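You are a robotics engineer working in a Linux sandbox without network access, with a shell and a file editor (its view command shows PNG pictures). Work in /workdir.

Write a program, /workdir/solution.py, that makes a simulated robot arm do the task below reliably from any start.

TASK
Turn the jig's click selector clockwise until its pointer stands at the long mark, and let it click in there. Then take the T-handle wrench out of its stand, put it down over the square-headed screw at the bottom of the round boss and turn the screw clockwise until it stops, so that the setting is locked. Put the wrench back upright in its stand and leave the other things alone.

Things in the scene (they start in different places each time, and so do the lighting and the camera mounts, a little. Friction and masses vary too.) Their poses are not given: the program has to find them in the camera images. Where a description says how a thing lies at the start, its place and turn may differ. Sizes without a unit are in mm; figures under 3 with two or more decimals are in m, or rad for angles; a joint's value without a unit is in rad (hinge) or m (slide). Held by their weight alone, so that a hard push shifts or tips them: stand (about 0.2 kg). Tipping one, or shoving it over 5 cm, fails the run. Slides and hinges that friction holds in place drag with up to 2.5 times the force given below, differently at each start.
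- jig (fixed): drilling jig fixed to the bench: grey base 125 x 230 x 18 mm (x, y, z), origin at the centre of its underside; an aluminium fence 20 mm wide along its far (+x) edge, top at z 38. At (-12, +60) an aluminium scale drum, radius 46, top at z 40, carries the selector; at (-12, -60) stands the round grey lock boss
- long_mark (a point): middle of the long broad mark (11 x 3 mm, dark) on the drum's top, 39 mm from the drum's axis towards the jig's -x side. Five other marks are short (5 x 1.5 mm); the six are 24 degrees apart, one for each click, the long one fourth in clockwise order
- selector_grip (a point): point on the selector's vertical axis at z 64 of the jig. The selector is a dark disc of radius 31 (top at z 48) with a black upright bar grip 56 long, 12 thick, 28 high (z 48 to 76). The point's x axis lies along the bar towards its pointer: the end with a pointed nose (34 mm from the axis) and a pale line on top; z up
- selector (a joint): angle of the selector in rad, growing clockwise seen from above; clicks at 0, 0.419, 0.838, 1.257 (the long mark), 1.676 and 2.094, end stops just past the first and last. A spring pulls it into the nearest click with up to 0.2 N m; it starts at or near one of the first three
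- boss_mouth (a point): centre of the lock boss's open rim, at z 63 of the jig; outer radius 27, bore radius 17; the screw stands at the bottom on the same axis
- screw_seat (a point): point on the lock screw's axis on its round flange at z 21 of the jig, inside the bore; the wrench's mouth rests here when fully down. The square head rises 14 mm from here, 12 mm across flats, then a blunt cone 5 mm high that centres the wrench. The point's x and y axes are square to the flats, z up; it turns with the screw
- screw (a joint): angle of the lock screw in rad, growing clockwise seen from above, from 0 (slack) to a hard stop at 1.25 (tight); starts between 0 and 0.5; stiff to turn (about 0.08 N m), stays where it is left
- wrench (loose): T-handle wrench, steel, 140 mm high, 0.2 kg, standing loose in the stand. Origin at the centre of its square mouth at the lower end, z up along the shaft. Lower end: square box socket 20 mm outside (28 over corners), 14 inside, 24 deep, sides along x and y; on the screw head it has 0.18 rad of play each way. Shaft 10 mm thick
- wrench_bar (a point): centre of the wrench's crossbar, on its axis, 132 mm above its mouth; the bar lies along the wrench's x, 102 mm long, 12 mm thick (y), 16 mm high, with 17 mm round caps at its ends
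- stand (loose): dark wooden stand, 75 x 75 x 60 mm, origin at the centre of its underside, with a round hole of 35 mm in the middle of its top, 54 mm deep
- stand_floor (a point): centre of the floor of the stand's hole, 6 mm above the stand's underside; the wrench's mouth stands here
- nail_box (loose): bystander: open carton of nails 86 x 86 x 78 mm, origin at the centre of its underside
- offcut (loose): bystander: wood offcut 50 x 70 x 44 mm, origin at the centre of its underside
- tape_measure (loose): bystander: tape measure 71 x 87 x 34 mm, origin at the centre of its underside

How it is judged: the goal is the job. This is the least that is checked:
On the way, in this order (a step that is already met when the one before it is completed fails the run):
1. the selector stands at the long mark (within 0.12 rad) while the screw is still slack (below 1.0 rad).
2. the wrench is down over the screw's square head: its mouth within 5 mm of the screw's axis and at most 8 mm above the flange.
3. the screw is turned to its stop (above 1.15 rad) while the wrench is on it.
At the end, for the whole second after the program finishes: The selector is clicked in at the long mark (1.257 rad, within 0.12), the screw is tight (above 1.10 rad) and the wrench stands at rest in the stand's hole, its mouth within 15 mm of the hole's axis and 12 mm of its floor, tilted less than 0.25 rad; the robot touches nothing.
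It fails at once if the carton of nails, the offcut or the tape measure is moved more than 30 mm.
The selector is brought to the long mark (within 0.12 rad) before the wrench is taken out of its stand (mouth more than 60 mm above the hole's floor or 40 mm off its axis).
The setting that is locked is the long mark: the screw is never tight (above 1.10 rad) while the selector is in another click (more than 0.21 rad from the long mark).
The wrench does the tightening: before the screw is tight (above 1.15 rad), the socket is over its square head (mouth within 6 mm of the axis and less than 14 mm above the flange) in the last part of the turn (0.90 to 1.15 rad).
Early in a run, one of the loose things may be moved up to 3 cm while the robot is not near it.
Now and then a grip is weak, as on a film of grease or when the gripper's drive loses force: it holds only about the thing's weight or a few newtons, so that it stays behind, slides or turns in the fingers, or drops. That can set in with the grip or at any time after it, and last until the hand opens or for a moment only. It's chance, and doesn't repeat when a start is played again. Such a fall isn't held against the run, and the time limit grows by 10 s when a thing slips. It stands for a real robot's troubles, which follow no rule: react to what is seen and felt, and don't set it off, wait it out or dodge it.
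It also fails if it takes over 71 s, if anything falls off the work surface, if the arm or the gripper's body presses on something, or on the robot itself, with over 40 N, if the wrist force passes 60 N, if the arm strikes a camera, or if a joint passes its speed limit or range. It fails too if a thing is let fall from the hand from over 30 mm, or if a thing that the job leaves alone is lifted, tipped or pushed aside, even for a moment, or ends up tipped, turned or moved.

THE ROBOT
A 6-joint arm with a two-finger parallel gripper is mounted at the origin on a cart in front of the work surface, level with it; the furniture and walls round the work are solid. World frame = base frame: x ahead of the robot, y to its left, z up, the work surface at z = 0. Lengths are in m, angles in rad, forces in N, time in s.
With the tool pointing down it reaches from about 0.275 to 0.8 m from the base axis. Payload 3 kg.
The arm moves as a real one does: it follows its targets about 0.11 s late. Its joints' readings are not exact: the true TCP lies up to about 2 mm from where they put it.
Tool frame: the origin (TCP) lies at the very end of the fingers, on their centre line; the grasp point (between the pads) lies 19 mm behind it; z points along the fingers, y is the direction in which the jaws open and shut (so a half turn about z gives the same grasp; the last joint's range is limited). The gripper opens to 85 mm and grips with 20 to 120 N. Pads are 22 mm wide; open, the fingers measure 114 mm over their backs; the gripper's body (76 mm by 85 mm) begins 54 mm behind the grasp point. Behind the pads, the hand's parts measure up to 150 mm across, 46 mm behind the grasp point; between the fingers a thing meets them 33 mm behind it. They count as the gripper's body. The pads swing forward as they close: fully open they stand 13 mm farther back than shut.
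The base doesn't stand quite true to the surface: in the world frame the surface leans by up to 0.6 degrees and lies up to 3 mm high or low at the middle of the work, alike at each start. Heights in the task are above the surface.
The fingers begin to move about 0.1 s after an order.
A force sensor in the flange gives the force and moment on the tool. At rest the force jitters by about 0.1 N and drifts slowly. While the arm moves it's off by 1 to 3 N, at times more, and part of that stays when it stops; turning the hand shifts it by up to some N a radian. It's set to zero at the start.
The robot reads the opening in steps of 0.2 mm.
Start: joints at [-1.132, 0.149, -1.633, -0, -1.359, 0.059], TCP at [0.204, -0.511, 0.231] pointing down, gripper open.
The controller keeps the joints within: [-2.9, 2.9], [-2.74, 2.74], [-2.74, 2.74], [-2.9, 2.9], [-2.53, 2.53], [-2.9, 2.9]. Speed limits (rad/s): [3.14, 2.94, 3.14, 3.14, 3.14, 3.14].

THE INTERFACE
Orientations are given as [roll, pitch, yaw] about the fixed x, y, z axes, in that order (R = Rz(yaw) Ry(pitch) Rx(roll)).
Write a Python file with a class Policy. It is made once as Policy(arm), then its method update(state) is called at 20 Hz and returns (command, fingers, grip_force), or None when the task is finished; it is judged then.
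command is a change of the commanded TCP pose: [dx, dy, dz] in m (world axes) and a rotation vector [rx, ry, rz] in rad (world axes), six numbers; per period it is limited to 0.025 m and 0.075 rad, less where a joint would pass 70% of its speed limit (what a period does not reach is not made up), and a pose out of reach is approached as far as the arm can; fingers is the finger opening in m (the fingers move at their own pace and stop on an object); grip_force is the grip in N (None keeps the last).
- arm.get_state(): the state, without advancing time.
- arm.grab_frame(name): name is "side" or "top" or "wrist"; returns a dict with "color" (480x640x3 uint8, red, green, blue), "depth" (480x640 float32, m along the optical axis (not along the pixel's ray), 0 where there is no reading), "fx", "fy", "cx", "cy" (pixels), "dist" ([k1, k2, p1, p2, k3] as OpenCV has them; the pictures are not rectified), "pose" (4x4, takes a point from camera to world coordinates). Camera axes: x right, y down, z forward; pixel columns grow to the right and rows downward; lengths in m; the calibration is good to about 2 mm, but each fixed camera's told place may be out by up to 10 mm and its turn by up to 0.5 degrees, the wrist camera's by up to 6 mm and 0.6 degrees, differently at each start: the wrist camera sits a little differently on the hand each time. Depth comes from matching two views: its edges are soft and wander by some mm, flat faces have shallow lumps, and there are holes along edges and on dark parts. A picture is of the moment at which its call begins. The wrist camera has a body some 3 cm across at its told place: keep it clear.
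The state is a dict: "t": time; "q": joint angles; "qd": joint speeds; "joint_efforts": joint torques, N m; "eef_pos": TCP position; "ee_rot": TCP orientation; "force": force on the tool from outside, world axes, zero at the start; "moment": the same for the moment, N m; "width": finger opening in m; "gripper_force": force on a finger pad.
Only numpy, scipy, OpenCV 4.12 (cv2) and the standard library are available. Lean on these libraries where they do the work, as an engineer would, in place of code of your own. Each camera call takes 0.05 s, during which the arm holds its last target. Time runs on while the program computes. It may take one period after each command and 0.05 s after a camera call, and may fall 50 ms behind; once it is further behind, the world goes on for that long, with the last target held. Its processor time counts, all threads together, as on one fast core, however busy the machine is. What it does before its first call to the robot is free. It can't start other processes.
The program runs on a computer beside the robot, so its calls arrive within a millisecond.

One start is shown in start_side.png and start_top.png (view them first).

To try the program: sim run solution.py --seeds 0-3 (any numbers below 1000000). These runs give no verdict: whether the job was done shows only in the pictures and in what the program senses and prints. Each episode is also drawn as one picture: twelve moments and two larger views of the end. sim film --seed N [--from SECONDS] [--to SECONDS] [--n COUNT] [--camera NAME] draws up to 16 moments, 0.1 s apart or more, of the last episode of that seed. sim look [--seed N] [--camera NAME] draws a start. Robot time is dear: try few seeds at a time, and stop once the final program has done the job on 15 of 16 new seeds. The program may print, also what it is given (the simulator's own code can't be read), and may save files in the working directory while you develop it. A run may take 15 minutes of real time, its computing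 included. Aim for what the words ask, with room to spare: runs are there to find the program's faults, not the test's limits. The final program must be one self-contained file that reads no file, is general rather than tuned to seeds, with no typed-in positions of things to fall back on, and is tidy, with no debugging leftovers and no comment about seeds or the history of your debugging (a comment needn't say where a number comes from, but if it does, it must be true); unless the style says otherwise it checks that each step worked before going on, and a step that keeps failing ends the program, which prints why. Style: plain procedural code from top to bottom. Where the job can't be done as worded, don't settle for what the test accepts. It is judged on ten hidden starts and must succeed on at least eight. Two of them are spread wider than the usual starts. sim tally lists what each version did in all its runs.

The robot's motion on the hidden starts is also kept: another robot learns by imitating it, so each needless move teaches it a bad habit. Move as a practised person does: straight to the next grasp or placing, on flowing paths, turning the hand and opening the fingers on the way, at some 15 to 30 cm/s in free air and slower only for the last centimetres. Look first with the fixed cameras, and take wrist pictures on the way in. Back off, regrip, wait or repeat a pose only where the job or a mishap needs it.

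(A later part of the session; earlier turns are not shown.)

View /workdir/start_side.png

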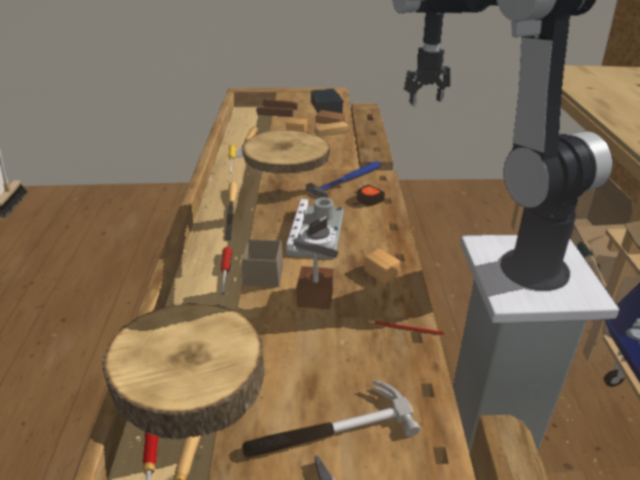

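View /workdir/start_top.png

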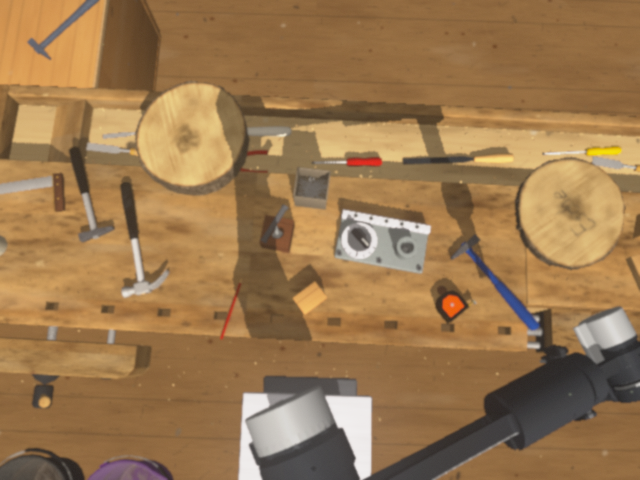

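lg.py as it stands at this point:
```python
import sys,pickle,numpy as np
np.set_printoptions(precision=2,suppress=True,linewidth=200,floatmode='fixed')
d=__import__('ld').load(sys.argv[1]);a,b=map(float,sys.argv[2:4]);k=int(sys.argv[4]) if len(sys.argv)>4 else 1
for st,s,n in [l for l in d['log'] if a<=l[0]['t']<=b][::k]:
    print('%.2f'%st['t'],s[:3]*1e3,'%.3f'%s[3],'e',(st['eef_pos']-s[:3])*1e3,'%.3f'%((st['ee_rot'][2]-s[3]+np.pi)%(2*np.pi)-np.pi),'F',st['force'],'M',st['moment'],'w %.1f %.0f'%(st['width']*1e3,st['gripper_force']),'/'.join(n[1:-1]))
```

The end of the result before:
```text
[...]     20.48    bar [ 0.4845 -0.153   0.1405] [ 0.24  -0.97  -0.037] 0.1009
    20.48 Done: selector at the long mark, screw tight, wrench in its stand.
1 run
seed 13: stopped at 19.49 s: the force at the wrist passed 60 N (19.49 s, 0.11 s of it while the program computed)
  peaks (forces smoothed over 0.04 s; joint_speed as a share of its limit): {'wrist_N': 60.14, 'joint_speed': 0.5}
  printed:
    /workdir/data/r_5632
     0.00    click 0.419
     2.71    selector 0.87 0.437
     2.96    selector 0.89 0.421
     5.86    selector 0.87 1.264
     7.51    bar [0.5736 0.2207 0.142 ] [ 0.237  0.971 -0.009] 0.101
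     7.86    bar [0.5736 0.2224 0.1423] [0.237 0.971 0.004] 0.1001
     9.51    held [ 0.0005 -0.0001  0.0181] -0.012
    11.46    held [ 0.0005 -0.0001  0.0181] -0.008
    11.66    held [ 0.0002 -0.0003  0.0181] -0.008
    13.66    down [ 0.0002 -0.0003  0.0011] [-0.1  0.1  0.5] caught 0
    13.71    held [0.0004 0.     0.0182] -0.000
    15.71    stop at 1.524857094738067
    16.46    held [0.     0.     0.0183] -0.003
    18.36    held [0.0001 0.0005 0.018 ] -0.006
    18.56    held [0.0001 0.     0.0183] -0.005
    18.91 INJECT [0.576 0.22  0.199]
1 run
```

```bash
cd /workdir; python3 lg.py 5632 19 19.6; echo; python3 lg.py 4871 15.0 15.8; echo; python3 lg.py 4871 32.9 34.5 2; echo;  python3 lg.py 7012 10.5 14 2; sim film --seed 11 --from 32.5 --to 34.5 --n 8 --camera wrist
```

```text
19.01 [573.65 220.50 165.86] -0.671 e [ 1.32 -0.62 19.80] -0.001 F [ 1.01 -1.26 -2.29] M [-0.01  0.02  0.01] w 10.4 79 put_back/stand_wrench/lower_into/glide
19.06 [573.65 220.50 160.36] -0.671 e [ 0.96 -0.78 19.04] -0.001 F [ 0.65 -0.60  0.57] M [0.01 0.02 0.01] w 16.4 0 put_back/stand_wrench/lower_into/glide
19.11 [573.65 220.50 154.86] -0.671 e [ 0.89 -0.81 18.66] -0.001 F [ 0.54 -0.65  0.31] M [-0.00  0.00  0.02] w 19.9 0 put_back/stand_wrench/lower_into/glide
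19.16 [573.65 220.50 149.36] -0.671 e [ 0.87 -0.82 18.42] -0.001 F [ 0.95 -0.26  0.63] M [ 0.01  0.01 -0.02] w 20.1 0 put_back/stand_wrench/lower_into/glide
19.21 [573.65 220.50 143.91] -0.671 e [ 0.81 -0.84 18.15] -0.001 F [ 0.69 -0.59  0.98] M [0.01 0.02 0.02] w 20.1 0 put_back/stand_wrench/lower_into/glide
19.26 [573.65 220.50 138.71] -0.671 e [ 0.67 -0.69 17.62] -0.001 F [ 0.61 -0.65  0.51] M [ 0.01  0.00 -0.00] w 20.1 0 put_back/stand_wrench/lower_into/arrive
19.31 [573.65 220.50 134.12] -0.671 e [ 0.46 -0.39 16.51] -0.000 F [ 1.24 -0.62  1.48] M [ 0.02  0.01 -0.02] w 20.1 0 put_back/stand_wrench/lower_into/arrive
19.36 [573.65 220.50 130.47] -0.671 e [ 0.44 -0.09 14.72] 0.000 F [0.72 0.12 0.04] M [ 0.03 -0.00  0.01] w 14.1 0 put_back/stand_wrench/lower_into/arrive
19.41 [573.65 220.50 127.96] -0.671 e [ 1.90  0.31 14.40] 0.001 F [ 2.28  1.44 61.95] M [ 0.17 -0.21  0.02] w 11.2 28 put_back/stand_wrench/lower_into/arrive
19.46 [573.65 220.50 126.52] -0.671 e [ 4.31  0.82 15.14] 0.002 F [-0.71  0.16 67.07] M [0.15 0.19 0.01] w 11.2 30 put_back/stand_wrench/lower_into/arrive

15.04 [497.42 -93.09  11.69] -1.072 e [-0.94 -0.34 -0.18] 0.001 F [-0.41  0.72  1.35] M [0.20 0.09 0.01] w 14.7 0 recover/pick_up_fallen/close_fingers
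15.09 [497.42 -93.09  11.74] -1.072 e [-0.86 -0.35 -0.20] 0.001 F [-2.91  0.09  6.53] M [-0.23  0.28 -0.01] w 7.6 50 recover/pick_up_fallen/glide
15.14 [497.42 -93.09  12.06] -1.072 e [-0.69 -0.26 -0.46] 0.001 F [0.15 1.31 7.80] M [-0.06 -0.19  0.06] w 6.5 78 recover/pick_up_fallen/glide
15.19 [497.42 -93.09  13.00] -1.072 e [-0.67 -0.25 -1.40] 0.001 F [-0.11  1.61  7.59] M [-0.07 -0.16  0.06] w 6.5 78 recover/pick_up_fallen/glide
15.24 [497.42 -93.09  14.90] -1.072 e [-0.67 -0.25 -3.31] 0.001 F [0.03 1.47 7.87] M [-0.07 -0.17  0.07] w 6.5 78 recover/pick_up_fallen/glide
15.29 [497.42 -93.09  17.94] -1.072 e [-0.67 -0.25 -6.34] 0.001 F [0.16 1.41 7.69] M [-0.07 -0.18  0.06] w 6.5 78 recover/pick_up_fallen/glide
15.34 [497.42 -93.09  22.04] -1.072 e [ -0.67  -0.25 -10.44] 0.001 F [0.43 1.44 7.73] M [-0.05 -0.17  0.06] w 6.5 78 recover/pick_up_fallen/glide
15.39 [497.42 -93.09  26.87] -1.072 e [ -0.77  -0.32 -14.95] 0.004 F [-0.75  2.03 -2.73] M [0.45 0.17 0.05] w 7.6 51 recover/pick_up_fallen/glide
15.44 [497.42 -93.09  32.10] -1.072 e [ -1.66  -0.96 -18.32] 0.008 F [ 0.08  0.43 -3.20] M [0.43 0.11 0.08] w 7.8 45 recover/pick_up_fallen/glide
15.49 [497.42 -93.09  37.62] -1.072 e [ -3.36  -1.39 -20.61] 0.008 F [-0.98  1.42 -3.04] M [0.38 0.21 0.03] w 7.8 44 recover/pick_up_fallen/glide
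15.54 [497.42 -93.09  43.54] -1.072 e [ -3.99  -1.49 -21.58] 0.005 F [-0.75  1.17 -3.49] M [0.39 0.22 0.02] w 7.8 42 recover/pick_up_fallen/glide
15.59 [497.42 -93.09  50.09] -1.072 e [ -3.23  -1.51 -21.77] 0.003 F [-0.24  0.14 -2.17] M [ 0.31  0.19 -0.01] w 7.8 39 recover/pick_up_fallen/glide
15.64 [497.42 -93.09  57.36] -1.072 e [ -1.88  -1.57 -21.89] 0.002 F [1.81 0.78 1.95] M [0.17 0.06 0.02] w 6.5 1 recover/pick_up_fallen/glide
15.69 [497.42 -93.09  65.32] -1.072 e [ -0.75  -1.68 -22.48] 0.000 F [-0.17  0.34  0.18] M [ 0.19  0.08 -0.00] w 0.4 0 recover/open_fingers
15.74 [497.42 -93.09  73.03] -1.072 e [ -0.21  -1.79 -22.78] -0.001 F [ 0.04 -0.30 -0.09] M [0.20 0.11 0.01] w 0.0 0 recover/open_fingers
15.79 [497.42 -93.09  80.05] -1.072 e [ -0.08  -1.94 -22.23] -0.002 F [-0.71  0.47  1.22] M [ 0.19  0.10 -0.00] w 0.0 0 recover/open_fingers

32.91 [ 500.61 -202.14  165.05] -2.723 e [ 0.28 -1.04  5.77] -0.190 F [-0.70  2.01 -0.02] M [ 0.01 -0.00 -0.03] w 42.0 0 take_wrench/glide
33.01 [ 500.61 -202.13  163.08] -2.598 e [ 0.45 -1.06  6.02] -0.196 F [-0.84  1.91  0.68] M [-0.00 -0.01 -0.02] w 42.0 0 take_wrench/glide
33.11 [ 500.60 -202.12  161.10] -2.473 e [ 0.45 -1.06  6.05] -0.198 F [-2.06  0.17  1.07] M [-0.01  0.00 -0.02] w 42.0 0 take_wrench/glide
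33.21 [ 500.60 -202.12  159.13] -2.348 e [ 0.46 -1.06  6.05] -0.198 F [-1.80  2.33  0.81] M [-0.01 -0.00 -0.03] w 42.0 0 take_wrench/glide
33.31 [ 500.60 -202.11  157.16] -2.223 e [ 0.49 -1.08  6.08] -0.197 F [-1.22  1.03  0.48] M [-0.01  0.01 -0.02] w 42.0 0 take_wrench/glide
33.41 [ 500.60 -202.10  155.18] -2.098 e [ 0.52 -1.09  6.12] -0.197 F [-0.93  1.63  0.51] M [-0.01  0.01 -0.02] w 42.0 0 take_wrench/glide
33.51 [ 500.59 -202.09  153.21] -1.973 e [ 0.55 -1.11  6.16] -0.196 F [-0.47  0.39  0.69] M [-0.00  0.01 -0.00] w 42.0 0 take_wrench/glide
33.61 [ 500.59 -202.09  151.23] -1.848 e [ 0.60 -1.13  6.21] -0.195 F [-1.44 -0.08  0.74] M [-0.00 -0.01 -0.02] w 42.0 0 take_wrench/glide
33.71 [ 500.59 -202.08  149.26] -1.723 e [ 0.64 -1.15  6.26] -0.194 F [-1.73  0.33  0.48] M [ 0.01  0.01 -0.01] w 42.0 0 take_wrench/glide
33.81 [ 500.58 -202.07  147.29] -1.598 e [ 0.69 -1.17  6.32] -0.193 F [-0.76  0.11  0.36] M [-0.01  0.01 -0.01] w 42.0 0 take_wrench/glide
33.91 [ 500.58 -202.07  145.31] -1.473 e [ 0.73 -1.19  6.37] -0.192 F [-0.21 -0.55  0.70] M [ 0.00  0.00 -0.00] w 42.0 0 take_wrench/glide
34.01 [ 500.58 -202.06  143.34] -1.348 e [ 0.77 -1.21  6.41] -0.191 F [-0.93 -0.51  1.09] M [-0.01 -0.01 -0.01] w 42.0 0 take_wrench/glide
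34.11 [ 500.58 -202.05  141.36] -1.223 e [ 0.81 -1.22  6.45] -0.191 F [-0.27 -1.28  1.05] M [-0.01 -0.00  0.01] w 42.0 0 take_wrench/glide
34.21 [ 500.57 -202.04  139.39] -1.098 e [ 0.78 -1.27  6.89] -0.190 F [-3.59  0.64 19.37] M [ 0.03  1.09 -0.05] w 42.0 10 take_wrench/glide
34.31 [ 500.57 -202.04  137.41] -0.973 e [ 1.36 -1.49  8.59] -0.190 F [-1.93  0.54 35.97] M [-0.08  0.60 -0.09] w 42.0 18 take_wrench/glide
34.41 [ 500.57 -202.03  135.44] -0.848 e [ 2.27 -1.86 10.29] -0.190 F [-2.39  0.17 56.45] M [-0.25  0.74 -0.14] w 42.0 27 take_wrench/glide

10.53 [478.73   3.65 156.33] -0.321 e [ 0.11 -0.52 11.73] -0.001 F [-2.22  0.16 -1.89] M [ 0.02 -0.04  0.01] w 10.6 78 seat_wrench/lower_into/arrive
10.63 [478.73   3.65 154.53] -0.321 e [-0.15 -0.40  5.22] -0.001 F [-1.87  0.58 -2.12] M [ 0.02 -0.05  0.01] w 10.6 78 seat_wrench/lower_into/arrive
10.73 [478.73   3.65 153.00] -0.321 e [-0.19 -0.31  2.79] -0.000 F [-1.71  0.58 -1.77] M [ 0.01 -0.07  0.01] w 10.6 78 seat_wrench/feel_down
10.83 [478.73   3.65 151.58] -0.321 e [ 0.15 -0.25  2.89] -0.000 F [-2.51  0.51 -1.53] M [-0.01 -0.07  0.04] w 10.6 78 seat_wrench/feel_down
10.93 [478.73   3.65 150.23] -0.321 e [ 0.35 -0.21  3.03] -0.000 F [-2.33  0.30 -1.33] M [ 0.00 -0.08  0.03] w 10.6 78 seat_wrench/feel_down
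11.03 [478.71   3.66 149.44] -0.321 e [ 0.23 -0.22  2.39] 0.000 F [-3.21  0.35  3.38] M [0.08 0.06 0.01] w 10.6 79 seat_wrench/feel_down
11.13 [478.49   3.67 150.36] -0.321 e [ 0.87 -0.19  1.01] 0.000 F [-3.22 -0.44  9.15] M [ 0.04  0.31 -0.01] w 10.6 80 seat_wrench/feel_down
11.23 [478.19   3.71 151.35] -0.321 e [ 1.19 -0.23  0.01] 0.000 F [-3.29 -0.43  9.14] M [ 0.08  0.34 -0.01] w 10.6 80 seat_wrench/feel_down
11.33 [477.90   3.75 152.35] -0.321 e [ 1.48 -0.27 -0.99] 0.000 F [-3.35 -0.46  8.82] M [0.09 0.33 0.00] w 10.6 80 seat_wrench/feel_down
11.43 [477.62   3.80 153.29] -0.282 e [ 1.76 -0.31 -1.93] -0.039 F [-3.21 -0.45  8.70] M [ 0.08  0.32 -0.00] w 10.6 80 seat_wrench/feel_down
11.53 [477.34   3.88 154.19] -0.207 e [ 2.04 -0.39 -2.84] -0.099 F [-3.37  0.61  8.40] M [0.16 0.31 0.01] w 10.6 79 seat_wrench/feel_down
11.63 [477.05   4.05 155.10] -0.139 e [ 2.33 -0.55 -3.75] -0.107 F [-3.13  0.61  8.50] M [ 0.27  0.32 -0.00] w 10.6 79 seat_wrench/feel_down
11.73 [476.93   4.22 156.06] -0.083 e [ 1.93 -0.76 -4.69] -0.096 F [-1.46  0.37  9.27] M [ 0.29  0.02 -0.01] w 10.6 80 seat_wrench/feel_down
11.83 [476.92   4.25 155.80] -0.044 e [ 1.52 -0.81 -4.11] -0.075 F [-1.49 -0.13  2.19] M [ 0.06 -0.06  0.03] w 10.6 79 seat_wrench/feel_down
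11.93 [476.92   4.25 154.90] -0.044 e [ 1.32 -0.39 -3.01] -0.029 F [-2.26 -0.35  0.15] M [-0.02 -0.09  0.02] w 10.6 78 seat_wrench/feel_down
12.03 [476.92   4.25 153.84] -0.044 e [ 1.31 -0.25 -1.90] -0.008 F [-2.89 -0.52 -0.56] M [ 0.01 -0.08  0.04] w 10.6 78 seat_wrench/feel_down
12.13 [476.92   4.25 152.42] -0.044 e [ 0.64 -0.25 -0.04] -0.003 F [-2.94 -0.56 -1.50] M [ 0.02 -0.08  0.02] w 10.6 78 seat_wrench/feel_down
12.23 [476.92   4.25 151.18] -0.044 e [-0.09 -0.30  1.02] -0.001 F [-2.06 -0.70 -0.66] M [ 0.05 -0.08  0.02] w 10.6 78 seat_wrench/feel_down
12.33 [476.92   4.25 150.12] -0.044 e [-0.74 -0.35  1.55] -0.001 F [-2.41 -0.36  1.23] M [ 0.07 -0.13  0.02] w 10.6 78 seat_wrench/feel_down
12.43 [477.00   4.27 150.02] -0.024 e [-1.03 -0.39  1.46] -0.019 F [-1.68  0.52  4.82] M [ 0.04 -0.23  0.03] w 10.6 79 seat_wrench/feel_down
12.53 [476.93   4.24 150.38] -0.024 e [-0.39 -0.33  0.98] -0.008 F [-3.30 -0.70  6.74] M [-0.05  0.18  0.01] w 10.6 79 seat_wrench/feel_down
12.63 [476.79   4.22 150.89] -0.044 e [-0.21 -0.30  0.44] 0.018 F [-3.33 -1.04  6.67] M [0.01 0.17 0.01] w 10.6 79 seat_wrench/feel_down
12.73 [476.67   4.23 151.32] -0.083 e [-0.09 -0.31  0.01] 0.051 F [-2.52 -0.08  6.45] M [0.06 0.16 0.03] w 10.6 79 seat_wrench/feel_down
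12.83 [476.62   4.25 150.98] -0.109 e [-0.02 -0.31  0.47] 0.047 F [-2.11 -0.48  1.04] M [0.08 0.02 0.02] w 10.6 79 seat_wrench/feel_down
12.93 [476.62   4.25 149.96] -0.109 e [ 0.03 -0.31  1.71] 0.016 F [-1.46  0.22  0.53] M [ 0.03 -0.13  0.04] w 10.6 78 seat_wrench/feel_down
13.03 [476.72   4.28 149.74] -0.171 e [-0.45 -0.38  1.47] 0.065 F [-1.47  0.67  4.62] M [ 0.10 -0.24  0.06] w 10.6 79 seat_wrench/feel_down
13.13 [476.72   4.28 149.62] -0.244 e [-0.05 -0.34  1.42] 0.099 F [-2.26  0.22  2.79] M [ 0.06 -0.13  0.04] w 10.6 79 seat_wrench/feel_down
13.23 [476.85   4.24 148.33] -0.244 e [-0.42 -0.32  2.27] 0.040 F [-0.96 -0.33 -1.27] M [-0.02 -0.29  0.02] w 10.6 78 seat_wrench/feel_down
13.33 [476.90   4.23 146.85] -0.244 e [-0.32 -0.30  3.42] 0.011 F [-2.05 -0.76 -1.81] M [-0.00 -0.16 -0.01] w 10.6 78 seat_wrench/feel_down
13.43 [476.90   4.23 145.41] -0.244 e [ 0.05 -0.27  4.37] 0.003 F [-2.12 -0.01 -1.21] M [-0.02 -0.05  0.02] w 10.6 78 seat_wrench/feel_down
13.53 [476.87   4.19 143.98] -0.244 e [ 0.44 -0.21  5.17] 0.001 F [-2.46  0.56 -1.62] M [-0.10  0.06  0.05] w 10.6 78 seat_wrench/feel_down
13.63 [476.83   4.16 141.63] -0.244 e [ 0.50 -0.17  5.89] 0.000 F [-3.18 -0.14 -1.08] M [-0.06  0.03  0.03] w 10.6 78 seat_wrench/feel_down
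13.73 [476.83   4.16 139.34] -0.244 e [ 0.43 -0.18  5.31] 0.000 F [-2.06 -0.08 -2.27] M [-0.02 -0.02 -0.01] w 10.6 78 seat_wrench/feel_down
13.83 [476.83   4.16 138.27] -0.244 e [ 0.26 -0.19  3.36] 0.000 F [-1.64 -0.63 -1.57] M [ 0.01 -0.05  0.01] w 10.6 78 seat_wrench/feel_down
13.93 [476.84   4.16 137.90] -0.244 e [ 0.09 -0.20  1.61] 0.000 F [-1.99  0.53 -1.64] M [-0.02 -0.15  0.02] w 10.6 78 seat_wrench/feel_down
picture: /workdir/pics/part_4_11.png
```

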